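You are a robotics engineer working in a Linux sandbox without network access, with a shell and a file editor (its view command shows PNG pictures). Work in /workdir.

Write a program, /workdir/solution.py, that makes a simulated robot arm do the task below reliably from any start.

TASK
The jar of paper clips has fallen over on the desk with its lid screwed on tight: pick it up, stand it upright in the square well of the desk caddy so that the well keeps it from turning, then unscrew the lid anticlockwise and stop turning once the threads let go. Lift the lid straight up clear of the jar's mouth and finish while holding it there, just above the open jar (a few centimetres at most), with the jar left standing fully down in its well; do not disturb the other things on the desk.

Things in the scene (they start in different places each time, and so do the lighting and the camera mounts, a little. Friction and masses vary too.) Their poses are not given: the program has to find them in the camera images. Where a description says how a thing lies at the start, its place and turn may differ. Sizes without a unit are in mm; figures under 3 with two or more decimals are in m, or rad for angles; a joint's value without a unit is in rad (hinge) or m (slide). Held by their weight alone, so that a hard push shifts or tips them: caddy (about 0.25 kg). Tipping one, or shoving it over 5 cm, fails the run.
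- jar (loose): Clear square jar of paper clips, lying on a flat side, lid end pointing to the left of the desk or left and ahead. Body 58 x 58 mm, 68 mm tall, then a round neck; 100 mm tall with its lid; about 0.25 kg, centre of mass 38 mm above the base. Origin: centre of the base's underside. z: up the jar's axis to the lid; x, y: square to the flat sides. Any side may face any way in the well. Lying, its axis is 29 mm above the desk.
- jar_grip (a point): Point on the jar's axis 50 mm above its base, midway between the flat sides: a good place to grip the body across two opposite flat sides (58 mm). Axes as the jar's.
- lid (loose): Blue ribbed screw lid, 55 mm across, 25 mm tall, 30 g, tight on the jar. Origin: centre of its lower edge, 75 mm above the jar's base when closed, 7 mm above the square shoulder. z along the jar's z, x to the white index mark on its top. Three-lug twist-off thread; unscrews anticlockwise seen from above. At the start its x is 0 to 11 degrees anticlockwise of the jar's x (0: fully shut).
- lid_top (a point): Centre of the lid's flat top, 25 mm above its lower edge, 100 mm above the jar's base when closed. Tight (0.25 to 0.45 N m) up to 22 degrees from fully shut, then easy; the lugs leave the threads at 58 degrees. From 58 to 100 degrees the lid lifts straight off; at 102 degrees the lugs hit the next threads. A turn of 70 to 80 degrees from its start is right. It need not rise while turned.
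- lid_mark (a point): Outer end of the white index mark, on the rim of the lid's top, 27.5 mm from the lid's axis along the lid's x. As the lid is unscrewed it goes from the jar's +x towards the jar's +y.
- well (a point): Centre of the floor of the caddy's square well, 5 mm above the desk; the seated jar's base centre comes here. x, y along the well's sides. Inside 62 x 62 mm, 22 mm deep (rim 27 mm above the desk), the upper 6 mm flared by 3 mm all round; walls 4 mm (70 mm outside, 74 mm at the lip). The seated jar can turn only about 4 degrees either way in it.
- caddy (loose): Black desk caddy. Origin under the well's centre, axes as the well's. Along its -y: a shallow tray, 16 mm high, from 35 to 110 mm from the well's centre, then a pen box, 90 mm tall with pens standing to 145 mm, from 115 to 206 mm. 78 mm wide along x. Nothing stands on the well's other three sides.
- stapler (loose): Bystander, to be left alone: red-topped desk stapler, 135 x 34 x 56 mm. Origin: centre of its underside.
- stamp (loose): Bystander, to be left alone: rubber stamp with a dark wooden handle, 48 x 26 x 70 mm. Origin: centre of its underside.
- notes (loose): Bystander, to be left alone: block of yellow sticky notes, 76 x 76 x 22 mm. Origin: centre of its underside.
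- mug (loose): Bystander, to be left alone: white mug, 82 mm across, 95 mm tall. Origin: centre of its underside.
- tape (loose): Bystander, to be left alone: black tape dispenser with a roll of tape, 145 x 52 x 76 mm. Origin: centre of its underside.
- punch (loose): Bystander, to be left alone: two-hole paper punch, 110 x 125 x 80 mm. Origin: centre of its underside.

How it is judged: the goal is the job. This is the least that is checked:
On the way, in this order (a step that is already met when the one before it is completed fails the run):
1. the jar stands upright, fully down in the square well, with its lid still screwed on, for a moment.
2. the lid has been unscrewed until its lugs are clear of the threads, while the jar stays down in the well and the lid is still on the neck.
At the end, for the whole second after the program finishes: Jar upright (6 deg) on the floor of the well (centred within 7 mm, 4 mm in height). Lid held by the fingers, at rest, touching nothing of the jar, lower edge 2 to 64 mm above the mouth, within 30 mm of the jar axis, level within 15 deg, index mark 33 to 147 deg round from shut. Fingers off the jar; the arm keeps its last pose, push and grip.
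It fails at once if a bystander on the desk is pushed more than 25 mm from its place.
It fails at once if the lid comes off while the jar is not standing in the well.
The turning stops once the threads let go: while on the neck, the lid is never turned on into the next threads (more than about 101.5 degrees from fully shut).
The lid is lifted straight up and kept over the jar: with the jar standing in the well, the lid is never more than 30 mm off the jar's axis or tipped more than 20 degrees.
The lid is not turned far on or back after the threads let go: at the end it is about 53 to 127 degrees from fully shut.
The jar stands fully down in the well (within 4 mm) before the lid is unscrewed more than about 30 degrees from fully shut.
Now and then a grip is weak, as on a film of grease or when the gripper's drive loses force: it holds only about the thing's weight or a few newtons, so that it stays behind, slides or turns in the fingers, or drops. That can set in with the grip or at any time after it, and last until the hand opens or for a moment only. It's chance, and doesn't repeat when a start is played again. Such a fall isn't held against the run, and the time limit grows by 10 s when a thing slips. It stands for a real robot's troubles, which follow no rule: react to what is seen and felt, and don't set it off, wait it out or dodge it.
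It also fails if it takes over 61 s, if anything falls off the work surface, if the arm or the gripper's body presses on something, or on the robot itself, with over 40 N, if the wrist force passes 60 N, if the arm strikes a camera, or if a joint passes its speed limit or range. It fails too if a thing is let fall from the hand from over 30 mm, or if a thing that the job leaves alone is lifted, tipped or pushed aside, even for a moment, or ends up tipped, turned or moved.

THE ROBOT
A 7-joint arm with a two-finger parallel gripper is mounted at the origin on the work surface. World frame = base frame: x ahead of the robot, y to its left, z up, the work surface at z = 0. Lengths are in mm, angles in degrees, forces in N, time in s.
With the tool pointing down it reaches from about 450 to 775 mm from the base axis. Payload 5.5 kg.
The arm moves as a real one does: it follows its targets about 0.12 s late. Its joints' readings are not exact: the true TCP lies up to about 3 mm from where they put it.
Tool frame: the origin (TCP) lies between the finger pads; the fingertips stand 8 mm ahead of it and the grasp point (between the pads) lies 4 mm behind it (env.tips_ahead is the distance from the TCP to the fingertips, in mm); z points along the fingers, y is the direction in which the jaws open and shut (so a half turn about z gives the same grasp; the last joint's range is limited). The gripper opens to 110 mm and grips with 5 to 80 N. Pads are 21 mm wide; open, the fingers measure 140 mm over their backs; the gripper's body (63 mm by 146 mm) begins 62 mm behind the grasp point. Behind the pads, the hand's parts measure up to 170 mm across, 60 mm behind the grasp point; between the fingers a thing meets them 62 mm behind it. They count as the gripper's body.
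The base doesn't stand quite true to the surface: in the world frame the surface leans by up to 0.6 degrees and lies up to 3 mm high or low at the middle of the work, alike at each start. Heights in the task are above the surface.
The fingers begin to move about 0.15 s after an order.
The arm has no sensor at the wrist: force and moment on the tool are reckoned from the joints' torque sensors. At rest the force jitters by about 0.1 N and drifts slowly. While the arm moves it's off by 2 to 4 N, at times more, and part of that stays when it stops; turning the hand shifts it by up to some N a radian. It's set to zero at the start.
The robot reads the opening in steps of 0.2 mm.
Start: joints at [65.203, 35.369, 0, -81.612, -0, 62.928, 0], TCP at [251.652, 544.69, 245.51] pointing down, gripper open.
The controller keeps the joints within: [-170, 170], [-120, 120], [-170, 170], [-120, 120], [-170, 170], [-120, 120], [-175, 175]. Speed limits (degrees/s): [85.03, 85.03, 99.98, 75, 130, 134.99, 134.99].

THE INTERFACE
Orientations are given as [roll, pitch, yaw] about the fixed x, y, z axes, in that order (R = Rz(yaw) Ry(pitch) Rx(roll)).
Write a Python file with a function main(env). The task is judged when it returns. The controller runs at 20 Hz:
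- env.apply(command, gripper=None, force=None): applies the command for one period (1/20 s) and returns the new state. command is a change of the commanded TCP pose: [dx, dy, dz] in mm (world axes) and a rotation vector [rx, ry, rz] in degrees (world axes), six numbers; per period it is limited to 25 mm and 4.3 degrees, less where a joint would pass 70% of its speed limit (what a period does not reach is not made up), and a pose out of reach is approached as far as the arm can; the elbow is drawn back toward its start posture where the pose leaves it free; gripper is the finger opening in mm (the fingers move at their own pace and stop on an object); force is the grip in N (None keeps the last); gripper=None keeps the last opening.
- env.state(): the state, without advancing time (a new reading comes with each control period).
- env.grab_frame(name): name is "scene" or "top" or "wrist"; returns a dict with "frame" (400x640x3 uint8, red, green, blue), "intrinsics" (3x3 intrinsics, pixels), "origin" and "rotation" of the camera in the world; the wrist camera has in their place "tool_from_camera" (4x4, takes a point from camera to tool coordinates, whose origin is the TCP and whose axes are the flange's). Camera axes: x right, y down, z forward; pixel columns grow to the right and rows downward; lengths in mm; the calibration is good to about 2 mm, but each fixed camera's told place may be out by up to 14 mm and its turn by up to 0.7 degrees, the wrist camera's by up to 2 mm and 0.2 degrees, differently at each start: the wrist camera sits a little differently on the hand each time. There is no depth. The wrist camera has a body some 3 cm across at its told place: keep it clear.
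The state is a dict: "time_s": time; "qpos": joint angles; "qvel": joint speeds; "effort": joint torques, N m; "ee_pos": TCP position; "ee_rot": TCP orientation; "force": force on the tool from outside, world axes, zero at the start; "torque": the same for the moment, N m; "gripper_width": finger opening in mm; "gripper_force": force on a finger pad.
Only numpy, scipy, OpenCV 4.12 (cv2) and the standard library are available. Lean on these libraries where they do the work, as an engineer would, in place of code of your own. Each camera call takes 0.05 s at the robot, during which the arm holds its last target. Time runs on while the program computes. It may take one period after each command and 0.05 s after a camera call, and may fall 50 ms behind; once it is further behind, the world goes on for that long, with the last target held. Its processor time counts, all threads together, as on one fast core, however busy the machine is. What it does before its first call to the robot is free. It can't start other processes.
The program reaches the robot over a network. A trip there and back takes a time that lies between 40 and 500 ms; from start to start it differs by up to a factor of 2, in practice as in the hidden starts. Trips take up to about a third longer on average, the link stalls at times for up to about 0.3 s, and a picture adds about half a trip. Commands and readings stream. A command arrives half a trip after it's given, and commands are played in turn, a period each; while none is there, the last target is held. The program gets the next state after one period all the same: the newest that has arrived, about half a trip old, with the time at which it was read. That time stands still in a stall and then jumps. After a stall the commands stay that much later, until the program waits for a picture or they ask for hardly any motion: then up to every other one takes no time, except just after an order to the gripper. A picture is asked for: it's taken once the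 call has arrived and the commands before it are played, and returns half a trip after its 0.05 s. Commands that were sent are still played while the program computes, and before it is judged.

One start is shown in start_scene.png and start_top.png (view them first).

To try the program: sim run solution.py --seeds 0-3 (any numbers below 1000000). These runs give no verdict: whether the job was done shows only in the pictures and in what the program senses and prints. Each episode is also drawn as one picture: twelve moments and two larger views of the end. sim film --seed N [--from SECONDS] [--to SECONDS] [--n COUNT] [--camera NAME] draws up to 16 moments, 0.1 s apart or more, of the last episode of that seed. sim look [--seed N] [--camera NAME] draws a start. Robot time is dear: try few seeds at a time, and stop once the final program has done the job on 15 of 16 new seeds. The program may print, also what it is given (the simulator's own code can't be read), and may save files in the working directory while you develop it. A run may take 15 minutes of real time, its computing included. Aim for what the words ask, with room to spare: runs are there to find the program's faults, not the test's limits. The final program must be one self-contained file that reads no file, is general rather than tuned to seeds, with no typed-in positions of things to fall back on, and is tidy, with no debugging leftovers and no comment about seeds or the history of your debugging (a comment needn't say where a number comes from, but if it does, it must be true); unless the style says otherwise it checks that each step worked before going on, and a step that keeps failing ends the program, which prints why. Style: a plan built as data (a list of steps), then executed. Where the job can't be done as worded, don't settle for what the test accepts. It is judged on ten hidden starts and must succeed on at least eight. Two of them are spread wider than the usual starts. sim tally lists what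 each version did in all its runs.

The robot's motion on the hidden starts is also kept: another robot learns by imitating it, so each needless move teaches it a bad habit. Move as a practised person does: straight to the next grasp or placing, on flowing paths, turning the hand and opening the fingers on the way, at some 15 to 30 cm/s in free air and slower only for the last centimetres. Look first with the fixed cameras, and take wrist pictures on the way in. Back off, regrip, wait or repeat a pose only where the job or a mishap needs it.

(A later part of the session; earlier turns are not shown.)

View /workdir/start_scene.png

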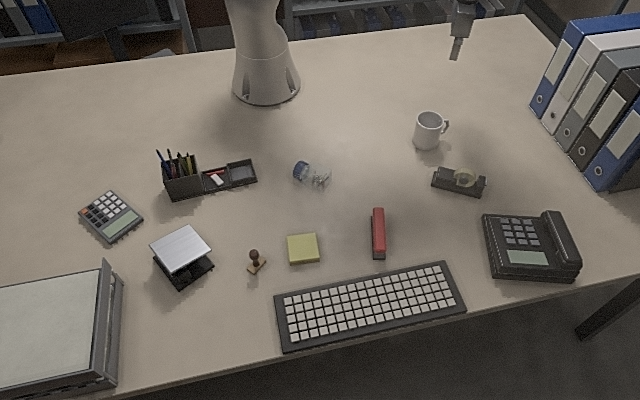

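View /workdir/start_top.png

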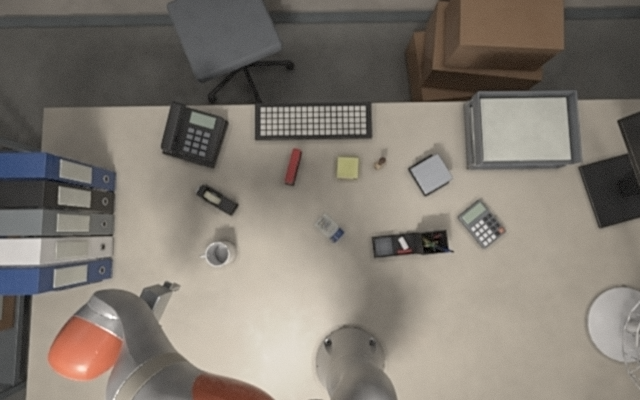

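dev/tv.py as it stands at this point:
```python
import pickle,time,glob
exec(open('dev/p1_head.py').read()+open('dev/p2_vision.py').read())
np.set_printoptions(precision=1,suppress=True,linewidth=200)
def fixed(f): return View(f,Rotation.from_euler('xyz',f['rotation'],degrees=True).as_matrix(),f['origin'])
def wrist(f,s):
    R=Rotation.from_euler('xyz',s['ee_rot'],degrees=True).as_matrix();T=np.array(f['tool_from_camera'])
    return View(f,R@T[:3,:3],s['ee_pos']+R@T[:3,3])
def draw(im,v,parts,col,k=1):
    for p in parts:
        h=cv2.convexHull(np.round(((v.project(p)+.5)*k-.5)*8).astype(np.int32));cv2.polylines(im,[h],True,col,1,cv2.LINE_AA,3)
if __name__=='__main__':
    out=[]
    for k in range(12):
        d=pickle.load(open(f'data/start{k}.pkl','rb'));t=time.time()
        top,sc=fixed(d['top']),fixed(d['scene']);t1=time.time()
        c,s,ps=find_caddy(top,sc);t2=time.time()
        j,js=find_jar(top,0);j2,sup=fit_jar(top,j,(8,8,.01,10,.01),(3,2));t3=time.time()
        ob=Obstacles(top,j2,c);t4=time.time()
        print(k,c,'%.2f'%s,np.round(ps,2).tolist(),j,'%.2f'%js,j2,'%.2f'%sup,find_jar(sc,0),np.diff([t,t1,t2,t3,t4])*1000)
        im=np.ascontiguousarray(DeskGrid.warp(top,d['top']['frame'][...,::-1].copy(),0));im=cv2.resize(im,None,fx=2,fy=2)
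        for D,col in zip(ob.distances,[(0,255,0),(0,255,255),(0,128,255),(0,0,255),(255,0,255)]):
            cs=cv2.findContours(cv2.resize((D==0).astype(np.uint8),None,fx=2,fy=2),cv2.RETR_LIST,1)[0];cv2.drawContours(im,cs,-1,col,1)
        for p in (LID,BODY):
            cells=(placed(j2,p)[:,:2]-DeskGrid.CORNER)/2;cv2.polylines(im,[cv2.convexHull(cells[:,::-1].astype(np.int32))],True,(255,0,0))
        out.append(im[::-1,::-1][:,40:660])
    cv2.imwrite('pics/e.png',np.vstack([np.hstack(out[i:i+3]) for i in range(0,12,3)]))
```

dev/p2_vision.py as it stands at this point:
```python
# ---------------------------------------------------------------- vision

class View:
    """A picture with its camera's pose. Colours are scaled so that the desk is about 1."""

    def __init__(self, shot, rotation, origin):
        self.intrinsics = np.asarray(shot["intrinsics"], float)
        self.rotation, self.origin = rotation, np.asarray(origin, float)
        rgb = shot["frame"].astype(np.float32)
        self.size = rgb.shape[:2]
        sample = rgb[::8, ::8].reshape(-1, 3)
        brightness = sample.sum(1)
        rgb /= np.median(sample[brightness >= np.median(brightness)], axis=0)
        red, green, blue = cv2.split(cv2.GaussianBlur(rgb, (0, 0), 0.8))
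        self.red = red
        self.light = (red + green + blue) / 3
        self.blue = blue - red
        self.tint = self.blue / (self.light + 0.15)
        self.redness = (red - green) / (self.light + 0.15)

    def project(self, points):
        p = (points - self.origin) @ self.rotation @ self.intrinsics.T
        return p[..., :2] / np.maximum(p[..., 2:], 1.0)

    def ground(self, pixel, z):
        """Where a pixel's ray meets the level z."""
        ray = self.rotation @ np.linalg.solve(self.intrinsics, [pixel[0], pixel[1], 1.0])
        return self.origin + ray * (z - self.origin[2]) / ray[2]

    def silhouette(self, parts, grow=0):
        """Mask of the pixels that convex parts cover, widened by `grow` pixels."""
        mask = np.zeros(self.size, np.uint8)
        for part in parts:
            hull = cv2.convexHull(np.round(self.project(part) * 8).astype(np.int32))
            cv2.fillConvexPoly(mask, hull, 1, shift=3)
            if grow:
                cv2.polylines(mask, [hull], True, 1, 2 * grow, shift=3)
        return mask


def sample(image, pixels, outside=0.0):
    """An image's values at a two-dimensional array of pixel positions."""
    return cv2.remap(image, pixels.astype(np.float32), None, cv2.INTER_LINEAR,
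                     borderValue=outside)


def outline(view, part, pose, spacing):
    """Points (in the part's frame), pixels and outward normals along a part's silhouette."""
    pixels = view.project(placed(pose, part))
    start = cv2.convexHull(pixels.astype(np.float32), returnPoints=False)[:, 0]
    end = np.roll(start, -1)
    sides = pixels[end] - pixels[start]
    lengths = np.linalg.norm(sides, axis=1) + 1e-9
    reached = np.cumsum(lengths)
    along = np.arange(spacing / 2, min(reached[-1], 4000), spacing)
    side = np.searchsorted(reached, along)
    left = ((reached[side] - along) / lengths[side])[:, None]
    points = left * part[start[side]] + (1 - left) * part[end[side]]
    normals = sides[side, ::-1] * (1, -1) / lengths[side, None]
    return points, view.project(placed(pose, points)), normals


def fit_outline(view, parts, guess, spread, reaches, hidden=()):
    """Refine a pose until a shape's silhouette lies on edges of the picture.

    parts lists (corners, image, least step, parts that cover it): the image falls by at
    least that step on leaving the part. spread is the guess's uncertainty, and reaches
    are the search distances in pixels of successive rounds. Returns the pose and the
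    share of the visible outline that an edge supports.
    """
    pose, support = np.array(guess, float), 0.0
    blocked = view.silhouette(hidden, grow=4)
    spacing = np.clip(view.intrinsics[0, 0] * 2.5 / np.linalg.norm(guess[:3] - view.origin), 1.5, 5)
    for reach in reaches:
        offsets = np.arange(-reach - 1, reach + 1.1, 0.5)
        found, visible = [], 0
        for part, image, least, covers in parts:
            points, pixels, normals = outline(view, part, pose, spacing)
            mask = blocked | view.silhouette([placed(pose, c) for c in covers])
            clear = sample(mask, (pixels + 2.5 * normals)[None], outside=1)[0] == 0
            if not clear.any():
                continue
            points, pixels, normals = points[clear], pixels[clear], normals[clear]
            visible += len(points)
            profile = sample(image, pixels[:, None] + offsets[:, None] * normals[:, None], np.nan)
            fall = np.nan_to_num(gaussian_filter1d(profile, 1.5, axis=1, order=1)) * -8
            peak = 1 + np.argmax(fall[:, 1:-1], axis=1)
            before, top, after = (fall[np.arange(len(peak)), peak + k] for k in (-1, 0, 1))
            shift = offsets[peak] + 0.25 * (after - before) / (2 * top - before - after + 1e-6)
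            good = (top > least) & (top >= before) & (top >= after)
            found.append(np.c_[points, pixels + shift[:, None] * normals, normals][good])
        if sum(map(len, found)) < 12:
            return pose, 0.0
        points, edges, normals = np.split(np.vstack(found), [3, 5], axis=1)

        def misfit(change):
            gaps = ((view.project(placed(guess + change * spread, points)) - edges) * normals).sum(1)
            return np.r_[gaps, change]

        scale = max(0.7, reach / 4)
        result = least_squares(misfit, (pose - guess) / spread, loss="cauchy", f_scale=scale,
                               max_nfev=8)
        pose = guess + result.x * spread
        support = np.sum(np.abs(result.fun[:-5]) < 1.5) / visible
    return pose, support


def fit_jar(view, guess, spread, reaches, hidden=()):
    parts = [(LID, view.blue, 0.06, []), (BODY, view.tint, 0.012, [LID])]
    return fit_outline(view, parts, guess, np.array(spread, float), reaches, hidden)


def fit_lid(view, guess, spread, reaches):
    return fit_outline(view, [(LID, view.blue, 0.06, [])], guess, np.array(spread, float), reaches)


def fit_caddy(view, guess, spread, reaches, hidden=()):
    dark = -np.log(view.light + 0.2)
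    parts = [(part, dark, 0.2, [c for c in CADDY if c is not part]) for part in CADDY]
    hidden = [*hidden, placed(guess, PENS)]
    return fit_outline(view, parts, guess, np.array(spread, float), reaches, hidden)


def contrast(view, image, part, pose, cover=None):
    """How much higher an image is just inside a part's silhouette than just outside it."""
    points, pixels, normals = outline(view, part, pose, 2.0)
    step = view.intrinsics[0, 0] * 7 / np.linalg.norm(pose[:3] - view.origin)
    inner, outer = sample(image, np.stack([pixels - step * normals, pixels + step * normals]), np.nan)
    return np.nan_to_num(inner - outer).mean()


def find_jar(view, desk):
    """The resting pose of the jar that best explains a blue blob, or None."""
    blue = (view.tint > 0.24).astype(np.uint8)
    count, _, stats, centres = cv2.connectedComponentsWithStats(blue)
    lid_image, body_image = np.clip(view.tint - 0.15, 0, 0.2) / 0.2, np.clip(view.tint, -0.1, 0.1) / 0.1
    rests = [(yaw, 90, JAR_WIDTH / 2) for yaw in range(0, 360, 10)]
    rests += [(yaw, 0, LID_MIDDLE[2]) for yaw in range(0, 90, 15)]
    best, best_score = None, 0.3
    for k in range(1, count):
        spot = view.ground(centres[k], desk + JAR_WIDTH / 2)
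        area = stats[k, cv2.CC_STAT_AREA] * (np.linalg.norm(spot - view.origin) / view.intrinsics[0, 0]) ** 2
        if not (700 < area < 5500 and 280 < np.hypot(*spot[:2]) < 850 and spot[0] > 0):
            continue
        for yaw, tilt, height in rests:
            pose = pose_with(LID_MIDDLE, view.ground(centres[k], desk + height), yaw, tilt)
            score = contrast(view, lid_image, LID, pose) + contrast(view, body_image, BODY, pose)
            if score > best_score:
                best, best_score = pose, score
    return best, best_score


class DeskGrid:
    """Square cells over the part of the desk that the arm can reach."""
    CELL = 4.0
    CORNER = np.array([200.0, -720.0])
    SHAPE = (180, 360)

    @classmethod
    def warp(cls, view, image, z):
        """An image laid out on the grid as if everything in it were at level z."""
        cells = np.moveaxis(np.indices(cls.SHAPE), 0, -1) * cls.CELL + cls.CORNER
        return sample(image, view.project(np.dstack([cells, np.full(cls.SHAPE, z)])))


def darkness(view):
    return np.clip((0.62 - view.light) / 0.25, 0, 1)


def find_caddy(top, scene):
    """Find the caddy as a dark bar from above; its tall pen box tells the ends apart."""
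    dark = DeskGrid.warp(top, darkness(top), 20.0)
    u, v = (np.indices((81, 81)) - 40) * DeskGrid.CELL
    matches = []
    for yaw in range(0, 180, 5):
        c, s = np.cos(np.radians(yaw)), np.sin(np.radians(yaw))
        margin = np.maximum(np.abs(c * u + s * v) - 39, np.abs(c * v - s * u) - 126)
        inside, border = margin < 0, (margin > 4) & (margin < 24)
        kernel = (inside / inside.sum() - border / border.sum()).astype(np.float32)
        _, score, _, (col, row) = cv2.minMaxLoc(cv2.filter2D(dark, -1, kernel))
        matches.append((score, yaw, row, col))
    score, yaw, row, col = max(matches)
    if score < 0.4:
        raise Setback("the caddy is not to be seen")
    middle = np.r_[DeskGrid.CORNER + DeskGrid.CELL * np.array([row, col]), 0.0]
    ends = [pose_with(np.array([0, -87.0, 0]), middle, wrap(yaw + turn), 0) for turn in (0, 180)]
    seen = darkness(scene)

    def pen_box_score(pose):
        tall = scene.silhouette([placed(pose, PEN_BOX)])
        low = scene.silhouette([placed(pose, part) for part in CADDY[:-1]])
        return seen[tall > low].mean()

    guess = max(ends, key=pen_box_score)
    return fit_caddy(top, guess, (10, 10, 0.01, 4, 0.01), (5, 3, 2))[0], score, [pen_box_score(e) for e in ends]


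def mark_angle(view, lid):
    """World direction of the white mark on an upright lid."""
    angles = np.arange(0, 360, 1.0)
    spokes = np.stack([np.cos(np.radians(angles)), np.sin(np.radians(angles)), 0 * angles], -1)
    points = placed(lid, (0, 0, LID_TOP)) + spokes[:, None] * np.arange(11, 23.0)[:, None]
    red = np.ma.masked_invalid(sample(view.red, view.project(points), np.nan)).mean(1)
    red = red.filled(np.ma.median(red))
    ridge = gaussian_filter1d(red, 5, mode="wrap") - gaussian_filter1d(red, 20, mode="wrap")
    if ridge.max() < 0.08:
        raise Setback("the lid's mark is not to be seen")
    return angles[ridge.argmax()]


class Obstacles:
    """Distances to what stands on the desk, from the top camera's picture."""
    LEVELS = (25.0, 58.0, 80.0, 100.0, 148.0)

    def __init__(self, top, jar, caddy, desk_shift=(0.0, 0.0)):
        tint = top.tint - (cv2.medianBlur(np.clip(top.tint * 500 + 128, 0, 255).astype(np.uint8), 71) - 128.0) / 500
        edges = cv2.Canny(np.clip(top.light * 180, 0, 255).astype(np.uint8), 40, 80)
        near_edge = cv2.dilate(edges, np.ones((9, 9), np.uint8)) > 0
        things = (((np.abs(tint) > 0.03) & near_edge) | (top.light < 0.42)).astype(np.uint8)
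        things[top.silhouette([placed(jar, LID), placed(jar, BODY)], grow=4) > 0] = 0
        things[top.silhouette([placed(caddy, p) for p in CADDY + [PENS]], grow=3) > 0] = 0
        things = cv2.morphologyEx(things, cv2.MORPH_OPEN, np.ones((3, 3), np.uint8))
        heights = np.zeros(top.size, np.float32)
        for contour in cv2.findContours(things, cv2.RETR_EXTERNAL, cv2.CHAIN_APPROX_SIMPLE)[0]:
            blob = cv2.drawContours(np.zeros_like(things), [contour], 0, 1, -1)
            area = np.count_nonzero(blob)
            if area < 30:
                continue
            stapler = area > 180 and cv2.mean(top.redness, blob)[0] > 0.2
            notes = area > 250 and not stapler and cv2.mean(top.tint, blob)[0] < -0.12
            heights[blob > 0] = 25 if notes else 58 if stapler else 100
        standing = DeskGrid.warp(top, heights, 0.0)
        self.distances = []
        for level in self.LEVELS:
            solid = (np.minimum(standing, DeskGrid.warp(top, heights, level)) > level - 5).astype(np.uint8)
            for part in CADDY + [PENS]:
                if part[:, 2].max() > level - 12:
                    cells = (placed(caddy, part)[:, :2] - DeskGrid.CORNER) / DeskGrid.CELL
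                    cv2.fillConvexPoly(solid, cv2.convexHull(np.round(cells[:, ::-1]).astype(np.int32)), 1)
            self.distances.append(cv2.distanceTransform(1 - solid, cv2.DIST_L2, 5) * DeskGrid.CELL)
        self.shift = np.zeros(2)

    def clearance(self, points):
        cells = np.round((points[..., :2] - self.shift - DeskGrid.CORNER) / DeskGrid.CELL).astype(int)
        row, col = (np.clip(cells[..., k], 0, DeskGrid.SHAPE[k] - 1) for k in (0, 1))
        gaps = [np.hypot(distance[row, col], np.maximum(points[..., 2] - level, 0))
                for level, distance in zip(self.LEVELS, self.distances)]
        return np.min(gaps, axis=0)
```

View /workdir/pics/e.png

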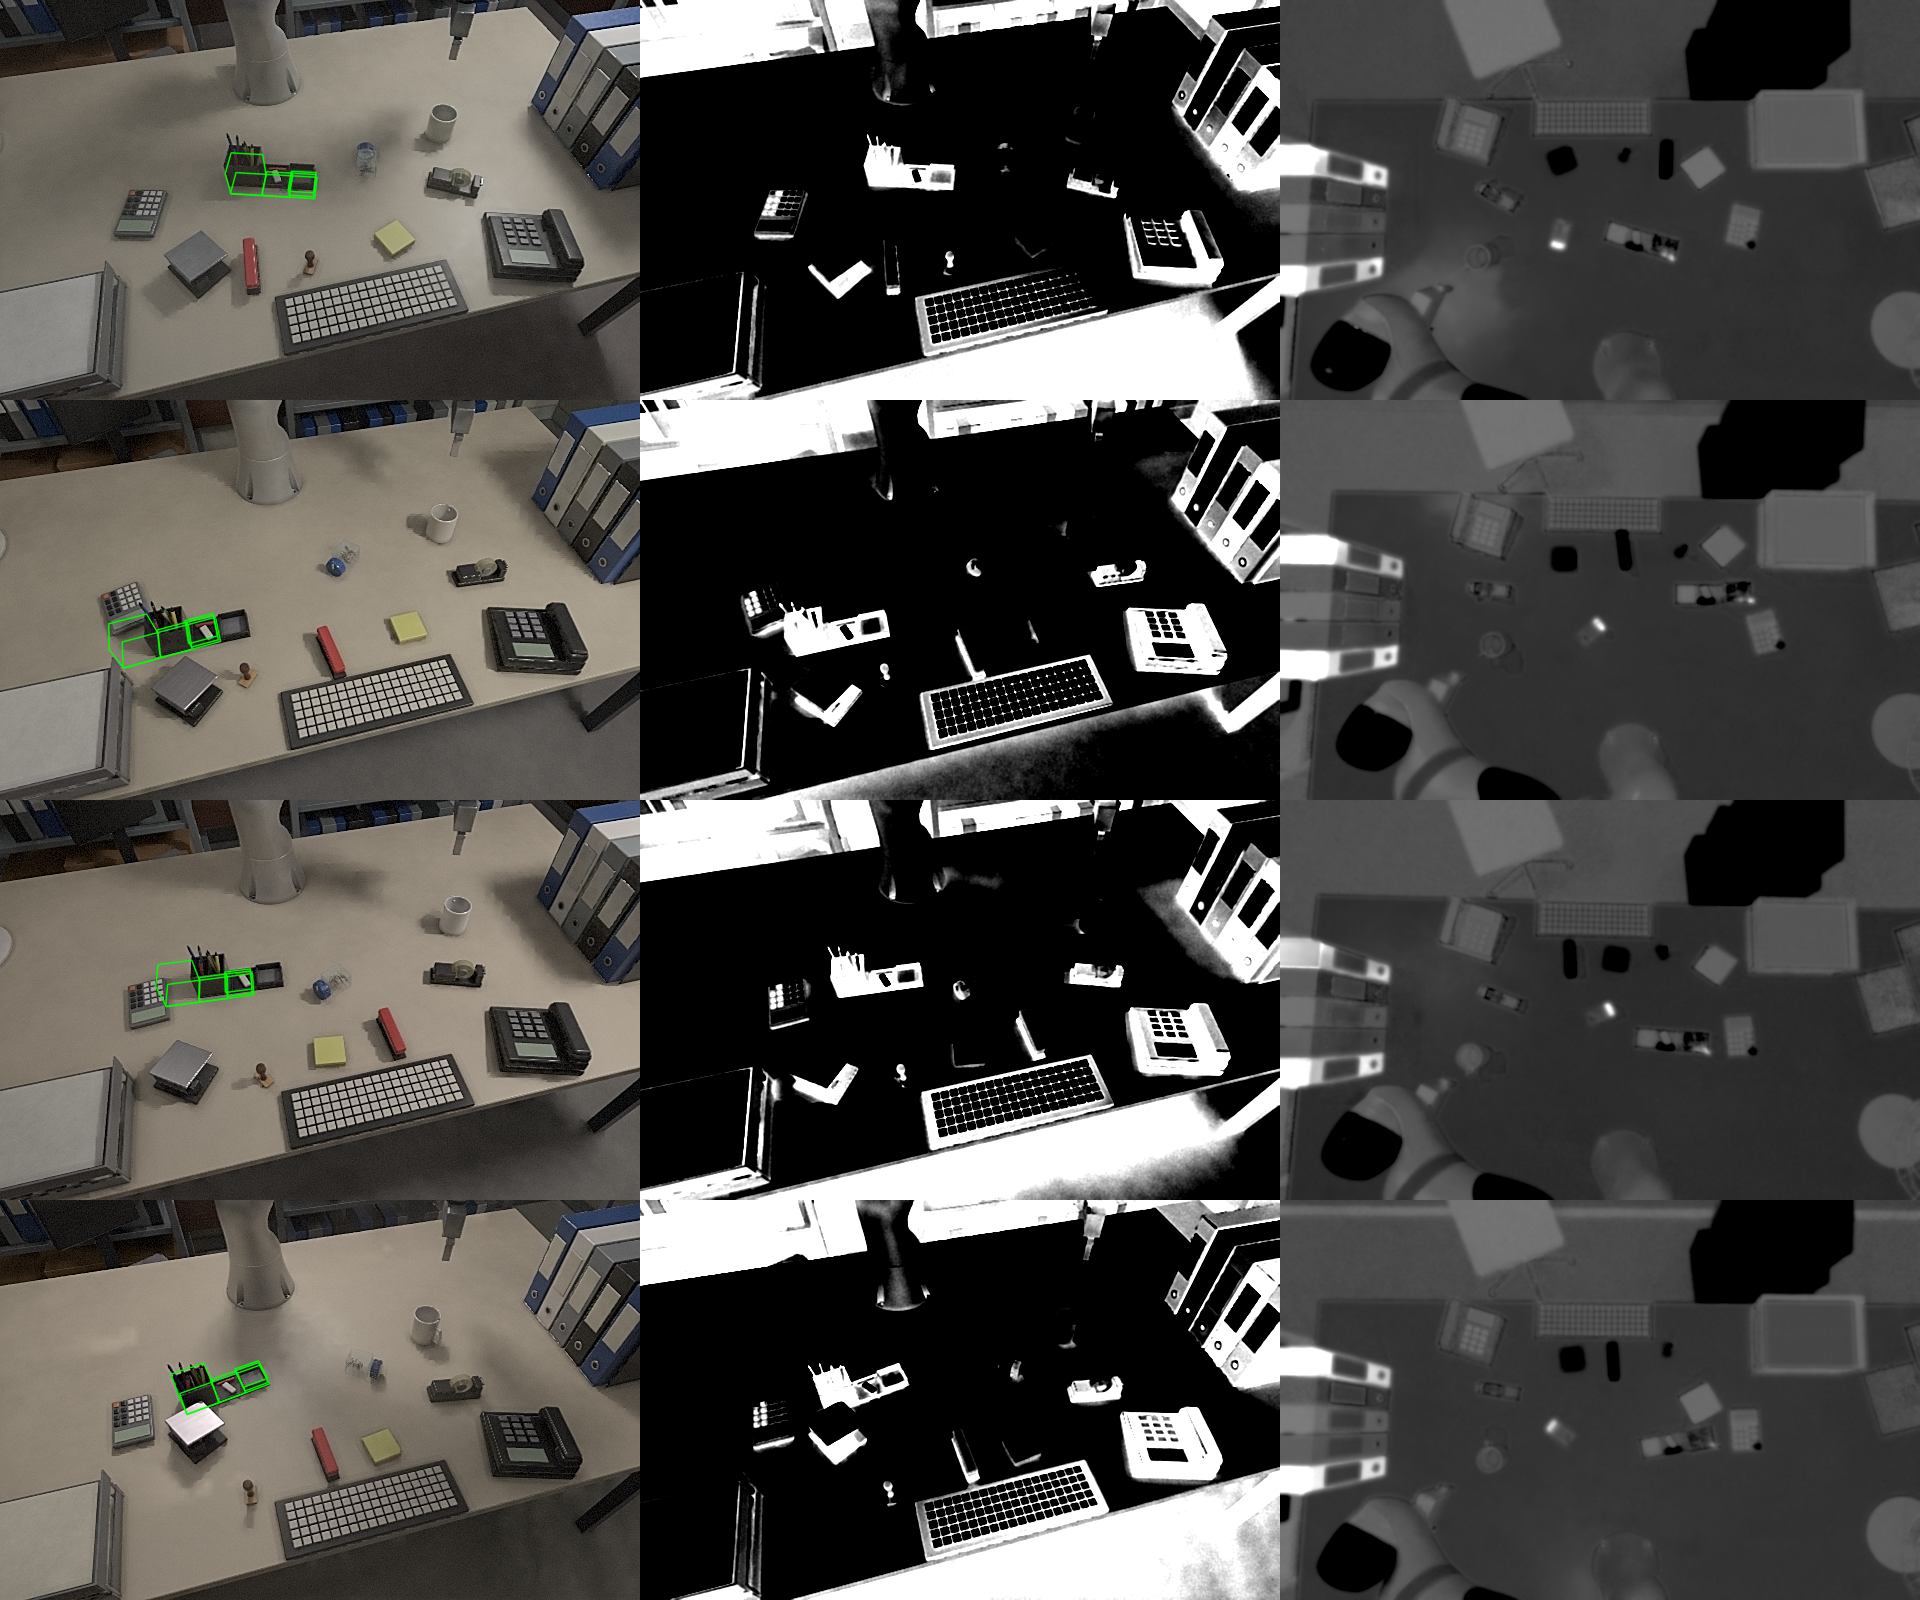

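```bash
cd /workdir; python3 - <<'E'
s=open('dev/p2_vision.py').read()
a=s.index("        def misfit(change):");b=s.index("    return pose, support\n\n\ndef fit_jar")
s=s[:a]+'''        scale = max(0.7, reach / 4)

        def gaps(trial):
            return ((view.project(placed(trial, points)) - edges) * normals).sum(1)

        def misfit(change):
            gap = gaps(guess + change * spread) / scale
            return np.r_[np.sign(gap) * np.sqrt(np.log1p(gap ** 2)), change]

        pose = guess + spread * least_squares(misfit, (pose - guess) / spread, max_nfev=8).x
        support = np.sum(np.abs(gaps(pose)) < 1.5) / visible
'''+s[b:]
a=s.index("def find_jar");b=s.index("class DeskGrid")
s=s[:a]+'''def blue_spots(view, desk):
    """Pixels at the middle of the bluest lid-sized patches within the arm's reach."""
    level = desk + JAR_WIDTH / 2
    tint = DeskGrid.warp(view, np.clip(view.tint, 0, 0.45), level)
    patch = cv2.GaussianBlur(tint, (0, 0), 3) - cv2.GaussianBlur(tint, (0, 0), 10)
    cells = np.argwhere((patch == cv2.dilate(patch, np.ones((15, 15)))) & (patch > 0.07))
    spots = sorted(cells, key=lambda cell: -patch[tuple(cell)])
    spots = [np.r_[DeskGrid.CORNER + DeskGrid.CELL * cell, level] for cell in spots]
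    return [view.project(spot) for spot in spots if np.hypot(*spot[:2]) < 800][:3]


def find_jar(view, desk):
    """The resting pose of the jar that best explains the picture, or None."""
    lid_image, body_image = np.clip(view.tint, 0.1, 0.35) / 0.25, np.clip(view.tint, -0.1, 0.1) / 0.1
    rests = [(yaw, 90, JAR_WIDTH / 2) for yaw in range(0, 360, 10)]
    rests += [(yaw, 0, LID_MIDDLE[2]) for yaw in range(0, 90, 15)]
    best, best_score = None, 0.3
    for pixel in blue_spots(view, desk):
        sc=0
        for yaw, tilt, height in rests:
            pose = pose_with(LID_MIDDLE, view.ground(pixel, desk + height), yaw, tilt)
            score = contrast(view, lid_image, LID, pose) + contrast(view, body_image, BODY, pose)
            sc=max(sc,score)
            if score > best_score:
                best, best_score = pose, score
        print('   spot',view.ground(pixel,29),'%.2f'%sc)
    return best, best_score


'''+s[b:]
s=s.replace("    guess = max(ends, key=pen_box_score)\n","    guess = max(ends, key=pen_box_score)\n    print(guess)\n")
open('dev/p2_vision.py','w').write(s)
E
python3 dev/tv.py
```

```text
[458.5  32.    0.  -15.    0. ]
   spot [428. 244.  29.] 0.89
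   spot [ 380. -148.   29.] 0.46
   spot [376. 256.  29.] 0.57
0 [465.9  37.8   0.  -17.6   0. ] 0.79 [0.44999998807907104, 0.8799999952316284] [514.2 228.8  29.  170.   90. ] 0.89 [512.4 221.4  29.  162.9  90. ] 0.87 (array([458.2, 226.1,  29. , 160. ,  90. ]), np.float32(0.5716051)) [ 11.8 106.1  31.1  25.8]
[ 576.4 -221.3    0.     5.     0. ]
   spot [368. 344.  29.] 0.81
   spot [ 564. -416.   29.] 0.27
   spot [368. 328.  29.] 0.46
   spot [ 528. -436.   29.] 0.51
   spot [ 608. -216.   29.] 0.21
1 [ 578.8 -201.2   -0.     2.5   -0. ] 0.74 [0.7599999904632568, 0.0] [455.5 344.   29.  180.   90. ] 0.81 [457.1 344.9  29.  183.8  90. ] 0.75 (array([ 575. , -414.7,    0. ,   30. ,    0. ]), np.float32(0.51438844)) [  8.5 103.1  30.   23.9]
[ 584.4 -245.3    0.     5.     0. ]
   spot [468. 116.  29.] 0.71
   spot [ 572. -428.   29.] 0.30
   spot [464. 128.  29.] 1.01
   spot [ 516. -408.   29.] 0.44
   spot [ 604. -188.   29.] 0.25
2 [ 590.9 -270.     0.     4.7   -0. ] 0.70 [0.5400000214576721, 0.029999999329447746] [411.8 183.   29.  310.   90. ] 0.71 [411.2 179.5  29.  313.   90. ] 0.91 (array([407.8, 195. ,  29. , 310. ,  90. ]), np.float32(1.0070969)) [  6.8 107.9  32.1  30.6]
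[456.9 -58.3   0.   10.    0. ]
   spot [504. 112.  29.] 0.74
   spot [480. 116.  29.] 0.53
3 [453.5 -51.    0.    9.7   0. ] 0.68 [0.8199999928474426, 0.23999999463558197] [533.9  29.8  29.  110.   90. ] 0.74 [531.5  29.9  29.  110.2  90. ] 0.91 (array([480. ,  28.5,  29. ,  90. ,  90. ]), np.float32(0.5320725)) [  6.2 104.5  22.   25.1]
[ 451.6 -121.3    0.    -5.     0. ]
   spot [556.  64.  29.] 0.71
   spot [ 412. -284.   29.] 0.44
   spot [536.  76.  29.] 1.00
   spot [ 348. -264.   29.] 0.29
4 [ 446.7 -149.8   -0.    -3.8    0. ] 0.67 [0.27000001072883606, 0.3499999940395355] [552.   66.3   0.    0.    0. ] 0.71 [549.7  67.6  -0.    3.6  -0. ] 0.73 (array([506.1, 158.2,  29. , 290. ,  90. ]), np.float32(1.0024197)) [  5.5 103.7  30.2  26.4]
[ 416.9 -106.3    0.    10.     0. ]
   spot [484. 260.  29.] 0.48
   spot [476. 268.  29.] 0.37
   spot [ 400. -296.   29.] 0.45
5 [413.2 -94.4   0.   12.1   0. ] 0.56 [0.6600000262260437, 0.10999999940395355] [427.8 193.   29.   50.   90. ] 0.48 [427.  191.2  29.   46.1  90. ] 0.76 (array([ 384.8, -209.8,   29. ,  280. ,   90. ]), np.float32(0.44974107)) [  5.7 108.3  20.3  23.5]
[539.6 -89.3   0.   -5.    0. ]
   spot [456. 292.  29.] 0.96
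   spot [ 488. -280.   29.] 0.36
   spot [452. 288.  29.] 0.99
   spot [ 436. -292.   29.] 0.42
6 [545.9 -78.3  -0.   -8.8  -0. ] 0.67 [0.10999999940395355, 0.8899999856948853] [426.1 374.2  29.  290.   90. ] 0.96 [430.1 375.4  29.  287.6  90. ] 0.93 (array([422.1, 370.2,  29. , 290. ,  90. ]), np.float32(0.9862009)) [  6.  101.8  30.4  27.1]
[ 471.1 -142.3    0.   -10.     0. ]
   spot [492. 224.  29.] 0.70
   spot [476. -88.  29.] 0.48
   spot [500. 224.  29.] 0.51
   spot [508. -88.  29.] 0.20
7 [ 465.6 -158.3   -0.    -8.3   -0. ] 0.69 [0.0, 0.3199999928474426] [462.1 141.8  29.   70.   90. ] 0.70 [454.6 142.7  29.   60.3  90. ] 0.88 (array([470.1, 141.8,  29. ,  70. ,  90. ]), np.float32(0.5085424)) [  6.3 102.   29.4  22.5]
[ 567.6 -249.3    0.    -5.     0. ]
   spot [580. 332.  29.] 0.92
   spot [ 524. -424.   29.] 0.38
   spot [ 568. -208.   29.] 0.40
   spot [568. 340.  29.] 1.03
   spot [ 448. -416.   29.] 0.86
   spot [ 568. -200.   29.] 0.24
8 [ 566.1 -248.3    0.    -2.7   -0. ] 0.67 [0.3199999928474426, 0.5099999904632568] [497.8 302.1  29.   20.   90. ] 0.92 [502.  301.9  29.   21.5  90. ] 0.66 (array([481.8, 324.8,  29. ,  10. ,  90. ]), np.float32(1.0314473)) [  5.7 101.3  38.9  25.7]
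[531.1 -66.3   0.  -10.    0. ]
   spot [620.  96.  29.] 0.81
   spot [ 464. -256.   29.] 0.26
   spot [592. 100.  29.] 1.22
   spot [ 388. -248.   29.] 0.41
9 [541.1 -57.2   0.  -14.8  -0. ] 0.67 [0.33000001311302185, 0.7699999809265137] [544.2 139.8  29.  330.   90. ] 0.81 [544.4 143.5  29.  321.6  90. ] 0.70 (array([674.2,  70.1,  29. , 160. ,  90. ]), np.float32(1.2166079)) [  5.8 103.9  30.5  27.7]
[447.6  30.7   0.   -5.    0. ]
   spot [640.  28.  29.] 0.81
   spot [636.  44.  29.] 0.66
10 [452.   37.3   0.   -6.2   0. ] 0.64 [0.07000000029802322, 0.6499999761581421] [583.8  95.   29.  310.   90. ] 0.81 [583.1  96.4  29.  308.8  90. ] 0.96 (array([579.8, 111. ,  29. , 310. ,  90. ]), np.float32(0.6628913)) [  6.5 100.7  20.3  24.7]
[ 556.4 -265.3    0.     5.     0. ]
   spot [576. 264.  29.] 0.82
   spot [ 556. -228.   29.] 0.40
   spot [564. 260.  29.] 0.73
   spot [ 496. -464.   29.] 0.40
11 [ 557.1 -266.9   -0.     5.5   -0. ] 0.69 [0.6200000047683716, 0.05999999865889549] [651.8 220.3  29.  150.   90. ] 0.82 [653.7 226.7  29.  152.8  90. ] 0.91 (array([606.7, 240.1,  -0. ,  60. ,   0. ]), np.float32(0.73194134)) [  5.3 103.8  30.   23.7]
```

```bash
cd /workdir; python3 - <<'E'
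s=open('dev/p2_vision.py').read()
a=s.index("def fit_caddy");b=s.index("def mark_angle")
s=s[:a]+'''def fit_caddy(view, guess, spread, reaches, hidden=()):
    """Fit first to the outline of all that is dark, then to the exact edges beside it."""
    pose, hidden = guess, [*hidden, placed(guess, PENS)]
    for image, rounds in ((darkness(view), reaches), (-view.light, (2,))):
        parts = [(part, image, 0.12, [c for c in CADDY if c is not part]) for part in CADDY]
        pose, support = fit_outline(view, parts, pose, np.array(spread, float), rounds, hidden)
    return pose, support


def darkness(view):
    return np.clip((0.72 - view.light) / 0.25, 0, 1)


class Grid:
    """Square cells on a level plane, with rows along x and columns along y."""

    def __init__(self, corner, shape, cell=4.0):
        self.corner, self.shape, self.cell = np.asarray(corner, float), shape, cell

    def point(self, cell, z):
        return np.r_[self.corner + self.cell * np.asarray(cell), z]

    def warp(self, view, image, z):
        """An image laid out on the grid as if everything in it were at level z."""
        spots = np.moveaxis(np.indices(self.shape), 0, -1) * self.cell + self.corner
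        return sample(image, view.project(np.dstack([spots, np.full(self.shape, z)])))

    def cover(self, parts, view=None, z=0.0):
        """The cells at level z that convex parts hide from a camera, or else stand over."""
        mask = np.zeros(self.shape, np.uint8)
        for part in parts:
            if view is not None:
                rays = part - view.origin
                part = view.origin + rays * (z - view.origin[2]) / rays[:, 2:]
            cells = (part[:, 1::-1] - self.corner[::-1]) / self.cell
            cv2.fillConvexPoly(mask, cv2.convexHull(np.round(cells * 8).astype(np.int32)), 1, shift=3)
        return mask

    def slide(self, image, template, cells):
        """Best correlation of a template moved by up to `cells`, and that move in mm."""
        scores = cv2.matchTemplate(image, template[cells:-cells, cells:-cells], cv2.TM_CCOEFF_NORMED)
        _, score, _, (col, row) = cv2.minMaxLoc(scores)
        return score, (np.array([row, col]) - cells) * self.cell


DESK = Grid((200, -720), (180, 360))


def blue_spots(view, level):
    """The middles of the bluest lid-sized patches within the arm's reach."""
    tint = DESK.warp(view, np.clip(view.tint, 0, 0.45), level)
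    patch = cv2.GaussianBlur(tint, (0, 0), 3) - cv2.GaussianBlur(tint, (0, 0), 10)
    cells = np.argwhere((patch == cv2.dilate(patch, np.ones((15, 15)))) & (patch > 0.05))
    spots = [DESK.point(cell, level) for cell in sorted(cells, key=lambda c: -patch[tuple(c)])]
    return [spot for spot in spots if np.hypot(*spot[:2]) < 800][:3]


def find_jar(view, desk, standing=False):
    """The resting pose whose blue lid and faintly tinted body best match the picture."""
    level = desk + JAR_WIDTH / 2
    rests = [(yaw, 90, level) for yaw in range(0, 360, 10)]
    if standing:
        rests += [(yaw, 0, desk + LID_MIDDLE[2]) for yaw in range(0, 90, 15)]
    best, best_score = None, 0.55
    for spot in blue_spots(view, level):
        grid = Grid(spot[:2] - 128, (65, 65))
        tint = grid.warp(view, view.tint, level)
        seen = np.tanh(np.maximum(tint - np.median(tint), 0) / 0.2)
        blur = 2 * np.linalg.norm(spot - view.origin) / view.intrinsics[0, 0] / grid.cell
        sc=[]
        for yaw, tilt, height in rests:
            pose = pose_with(LID_MIDDLE, view.ground(view.project(spot), height), yaw, tilt)
            lid, body = (grid.cover([placed(pose, part)], view, level) for part in (LID, BODY))
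            expected = cv2.GaussianBlur(np.maximum(0.35 * lid, 0.05 * body).astype(np.float32), (0, 0), blur)
            score, shift = grid.slide(seen, np.tanh(expected / 0.2), 3)
            sc.append(score)
            if score > best_score:
                best, best_score = moved(pose, *shift), score
        k=np.argmax(sc[:36]);print('   spot',spot,'%.3f opp %.3f up %.3f'%(sc[k],sc[(k+18)%36],max(sc[36:]+[0])))
    return best


def match_caddy(view, guess, leeway):
    """Slide the caddy's silhouette onto what is dark; returns the match and the pose."""
    grid = Grid(placed(guess, (0, -85, 0))[:2] - 240, (121, 121))
    shape = grid.cover([placed(guess, part) for part in CADDY], view, 15.0).astype(np.float32)
    score, shift = grid.slide(grid.warp(view, darkness(view), 15.0), shape, int(leeway / grid.cell))
    return score, moved(guess, *shift)


def find_caddy(top, scene):
    """Find the caddy as a dark bar from above; its tall pen box tells the ends apart."""
    dark = DESK.warp(top, darkness(top), 20.0)
    u, v = (np.indices((81, 81)) - 40) * DESK.cell
    bars = []
    for yaw in range(0, 180, 6):
        c, s = np.cos(np.radians(yaw)), np.sin(np.radians(yaw))
        margin = np.maximum(np.abs(c * u + s * v) - 39, np.abs(c * v - s * u) - 130)
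        inside, border = margin < 0, (margin > 4) & (margin < 24)
        kernel = (inside / inside.sum() - border / border.sum()).astype(np.float32)
        _, score, _, (col, row) = cv2.minMaxLoc(cv2.filter2D(dark, -1, kernel))
        bars.append((score, yaw, row, col))
    score, yaw, *cell = max(bars)
    if score < 0.45:
        raise Setback("the caddy is not to be seen")
    ends = [pose_with((0, -90, 0), DESK.point(cell, 0.0), wrap(yaw + turn), 0) for turn in (0, 180)]
    ends = [match_caddy(top, pose, 40)[1] for pose in ends]
    guess = max(ends, key=lambda pose: match_caddy(scene, pose, 48)[0])
    print('  caddy %.2f'%score,guess,[round(match_caddy(scene, pose, 48)[0],2) for pose in ends])
    return fit_caddy(top, guess, (5, 5, 0.01, 4, 0.01), (4, 3))[0]


'''+s[b:]
s=s.replace("DeskGrid.warp","DESK.warp").replace("DeskGrid.CORNER","DESK.corner").replace("DeskGrid.CELL","DESK.cell").replace("DeskGrid.SHAPE","DESK.shape")
a=s.index("            for part in CADDY + [PENS]:");b=s.index("            self.distances.append")
s=s[:a]+"            solid |= DESK.cover([placed(caddy, p) for p in CADDY + [PENS] if p[:, 2].max() > level - 12])\n"+s[b:]
open('dev/p2_vision.py','w').write(s)
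s=open('dev/tv.py').read()
s=s.replace("DeskGrid.warp","DESK.warp").replace("DeskGrid.CORNER","DESK.corner").replace("c,s,ps=","c=").replace("j,js=find_jar(top,0)","j=find_jar(top,0,True)").replace("'%.2f'%s,np.round(ps,2).tolist(),j,'%.2f'%js,","j,").replace("find_jar(sc,0)","find_jar(sc,0,True)")
open('dev/tv.py','w').write(s)
E
python3 dev/tv.py
```

View /workdir/pics/e.png

```text
  caddy 0.87 [463.8  33.6   0.  -18.    0. ] [0.66, 0.93]
   spot [428. 244.  29.] 0.982 opp 0.846 up 0.876
   spot [ 380. -148.   29.] 0.696 opp 0.695 up 0.624
   spot [464.  36.  29.] 0.843 opp 0.736 up 0.832
   spot [376. 256.  29.] 0.944 opp 0.837 up 0.925
   spot [ 284. -144.   29.] 0.732 opp 0.721 up 0.622
   spot [452.  40.  29.] 0.774 opp 0.726 up 0.717
0 [466.   38.7   0.  -17.5  -0. ] [514.2 228.8  29.  170.   90. ] [512.4 221.4  29.  162.9  90. ] 0.87 [474.2 236.8  29.  170.   90. ] [12.5 98.4 69.2 26.8]
  caddy 0.79 [ 570.6 -198.5    0.     6.     0. ] [0.7, 0.47]
   spot [368. 344.  29.] 0.934 opp 0.883 up 0.862
   spot [ 564. -416.   29.] 0.532 opp 0.377 up 0.315
   spot [ 576. -196.   29.] 0.858 opp 0.754 up 0.809
   spot [368. 328.  29.] 0.926 opp 0.839 up 0.890
   spot [ 528. -436.   29.] 0.722 opp 0.504 up 0.548
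   spot [ 608. -216.   29.] 0.593 opp 0.494 up 0.570
1 [ 579.2 -198.2    0.     2.    -0. ] [459.5 344.   29.  180.   90. ] [458.3 341.8  29.  176.8  90. ] 0.78 [467.5 324.   29.  180.   90. ] [ 8.9 97.7 68.2 25. ]
  caddy 0.64 [ 578.6 -198.5    0.     6.     0. ] [0.74, 0.5]
   spot [468. 116.  29.] 0.978 opp 0.888 up 0.884
   spot [ 572. -428.   29.] 0.449 opp 0.297 up 0.260
   spot [ 588. -196.   29.] 0.890 opp 0.784 up 0.854
   spot [464. 128.  29.] 0.978 opp 0.901 up 0.889
   spot [ 516. -408.   29.] 0.691 opp 0.446 up 0.504
   spot [ 604. -188.   29.] 0.742 opp 0.646 up 0.689
2 [ 590.1 -198.4    0.     0.9   -0. ] [415.8 183.   29.  310.   90. ] [411.5 179.6  29.  312.9  90. ] 0.88 [411.8 191.   29.  310.   90. ] [  6.9 100.   69.6  28.4]
  caddy 0.74 [453.3 -52.    0.   12.    0. ] [0.81, 0.52]
   spot [504. 112.  29.] 0.981 opp 0.874 up 0.879
   spot [452. -48.  29.] 0.831 opp 0.708 up 0.808
   spot [ 460. -264.   29.] 0.605 opp 0.586 up 0.506
   spot [480. 116.  29.] 0.935 opp 0.813 up 0.821
   spot [ 668. -376.   29.] 0.690 opp 0.382 up 0.599
   spot [ 644. -312.   29.] 0.707 opp 0.415 up 0.659
3 [452.9 -50.2   0.    9.9   0. ] [529.9  29.8  29.  110.   90. ] [531.5  30.   29.  110.1  90. ] 0.93 [499.2  25.8  29.  100.   90. ] [  6.7 102.2  69.9  26.7]
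  caddy 0.78 [453.4 -74.5   0.   -6.    0. ] [0.66, 0.9]
   spot [556.  64.  29.] 0.948 opp 0.859 up 0.871
   spot [ 412. -284.   29.] 0.496 opp 0.481 up 0.440
   spot [252. 716.  29.] 0.580 opp 0.467 up 0.461
   spot [536.  76.  29.] 0.944 opp 0.873 up 0.852
   spot [ 348. -264.   29.] 0.531 opp 0.515 up 0.461
   spot [448. -64.  29.] 0.706 opp 0.605 up 0.626
4 [452.5 -69.7   0.   -4.1   0. ] [512.2 139.8  29.  300.   90. ] [513.7 140.6  29.  294.5  90. ] 0.86 [506.1 158.2  29.  290.   90. ] [  6.7 101.6  69.6  26.3]
  caddy 0.72 [413.3 -96.    0.   12.    0. ] [0.74, 0.48]
   spot [484. 260.  29.] 0.967 opp 0.852 up 0.876
   spot [416. -96.  29.] 0.884 opp 0.773 up 0.852
   spot [476. 268.  29.] 0.909 opp 0.767 up 0.735
   spot [ 400. -296.   29.] 0.399 opp 0.375 up 0.367
   spot [436. -96.  29.] 0.656 opp 0.570 up 0.563
5 [412.8 -93.8   0.   12.6   0. ] [427.8 189.   29.   50.   90. ] [427.  191.4  29.   46.   90. ] 0.72 [440.2 188.2  29.   60.   90. ] [ 6.  98.8 49.5 24.6]
  caddy 0.79 [541.4 -82.5   0.   -6.    0. ] [0.55, 0.8]
   spot [456. 292.  29.] 0.975 opp 0.876 up 0.864
   spot [ 488. -280.   29.] 0.606 opp 0.602 up 0.521
   spot [544. -80.  29.] 0.844 opp 0.713 up 0.799
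   spot [452. 288.  29.] 0.973 opp 0.883 up 0.878
   spot [ 436. -292.   29.] 0.465 opp 0.382 up 0.434
   spot [556. -88.  29.] 0.738 opp 0.643 up 0.675
6 [546.5 -77.3   0.   -9.2  -0. ] [426.1 374.2  29.  290.   90. ] [430.1 375.4  29.  287.6  90. ] 0.93 [418.1 366.2  29.  290.   90. ] [ 5.6 97.6 69.5 28.1]
  caddy 0.73 [ 706. -472.    0.   90.    0.] [0.57, 0.5]
   spot [492. 224.  29.] 0.968 opp 0.885 up 0.895
   spot [476. -88.  29.] 0.904 opp 0.812 up 0.909
   spot [500. 224.  29.] 0.942 opp 0.817 up 0.780
   spot [508. -88.  29.] 0.778 opp 0.703 up 0.707
7 [ 720.7 -485.8    0.    96.7    0. ] [462.1 141.8  29.   70.   90. ] [454.6 142.7  29.   60.3  90. ] 0.88 [478.1 137.8  29.   70.   90. ] [ 6.2 97.1 49.  23.8]
  caddy 0.65 [ 569.4 -210.5    0.    -6.     0. ] [0.58, 0.84]
   spot [580. 332.  29.] 0.943 opp 0.845 up 0.877
   spot [ 524. -424.   29.] 0.599 opp 0.400 up 0.443
   spot [ 568. -208.   29.] 0.859 opp 0.732 up 0.798
   spot [568. 340.  29.] 0.972 opp 0.901 up 0.884
   spot [ 448. -416.   29.] 0.694 opp 0.411 up 0.537
   spot [ 568. -200.   29.] 0.660 opp 0.559 up 0.597
8 [ 572.7 -208.8    0.    -6.8   -0. ] [497.8 298.1  29.   20.   90. ] [501.7 306.   29.   13.9  90. ] 0.70 [485.8 314.1  29.   20.   90. ] [ 6.9 98.5 68.7 27.1]
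  caddy 0.79 [534.7 -60.    0.  -12.    0. ] [0.6, 0.87]
   spot [620.  96.  29.] 0.976 opp 0.883 up 0.899
   spot [ 464. -256.   29.] 0.701 opp 0.690 up 0.612
   spot [540. -60.  29.] 0.827 opp 0.707 up 0.790
   spot [592. 100.  29.] 0.976 opp 0.890 up 0.880
   spot [ 388. -248.   29.] 0.652 opp 0.637 up 0.577
   spot [532. -56.  29.] 0.748 opp 0.661 up 0.676
9 [541.7 -56.3   0.  -15.1  -0. ] [549.  148.2  29.  320.   90. ] [548.3 148.4  29.  317.5  90. ] 0.80 [525.  152.2  29.  320.   90. ] [ 5.7 96.  69.  28.4]
  caddy 0.79 [453.4  33.5   0.   -6.    0. ] [0.63, 0.89]
   spot [640.  28.  29.] 0.988 opp 0.859 up 0.900
   spot [ 644. -320.   29.] 0.659 opp 0.398 up 0.525
   spot [ 700. -292.   29.] 0.684 opp 0.454 up 0.551
   spot [636.  44.  29.] 0.959 opp 0.845 up 0.845
   spot [ 680. -284.   29.] 0.712 opp 0.423 up 0.575
   spot [ 708. -340.   29.] 0.689 opp 0.421 up 0.537
10 [451.9  37.9   0.   -6.2   0. ] [583.8  95.   29.  310.   90. ] [583.1  96.4  29.  308.8  90. ] 0.96 [583.8 111.   29.  310.   90. ] [ 6.6 97.5 68.5 25.5]
  caddy 0.68 [ 554.6 -230.5    0.     6.     0. ] [0.61, 0.36]
   spot [576. 264.  29.] 0.979 opp 0.879 up 0.884
   spot [ 556. -228.   29.] 0.841 opp 0.722 up 0.784
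   spot [ 544. -452.   29.] 0.312 opp 0.293 up 0.223
   spot [564. 260.  29.] 0.959 opp 0.891 up 0.945
   spot [ 496. -464.   29.] 0.470 opp 0.264 up 0.294
   spot [ 656. -416.   29.] 0.631 opp 0.380 up 0.588
11 [ 556.  -230.2    0.     3.3   -0. ] [651.8 220.3  29.  150.   90. ] [653.7 226.7  29.  152.8  90. ] 0.91 [658.2 222.1  29.  160.   90. ] [ 6.  99.7 70.6 24.8]
```

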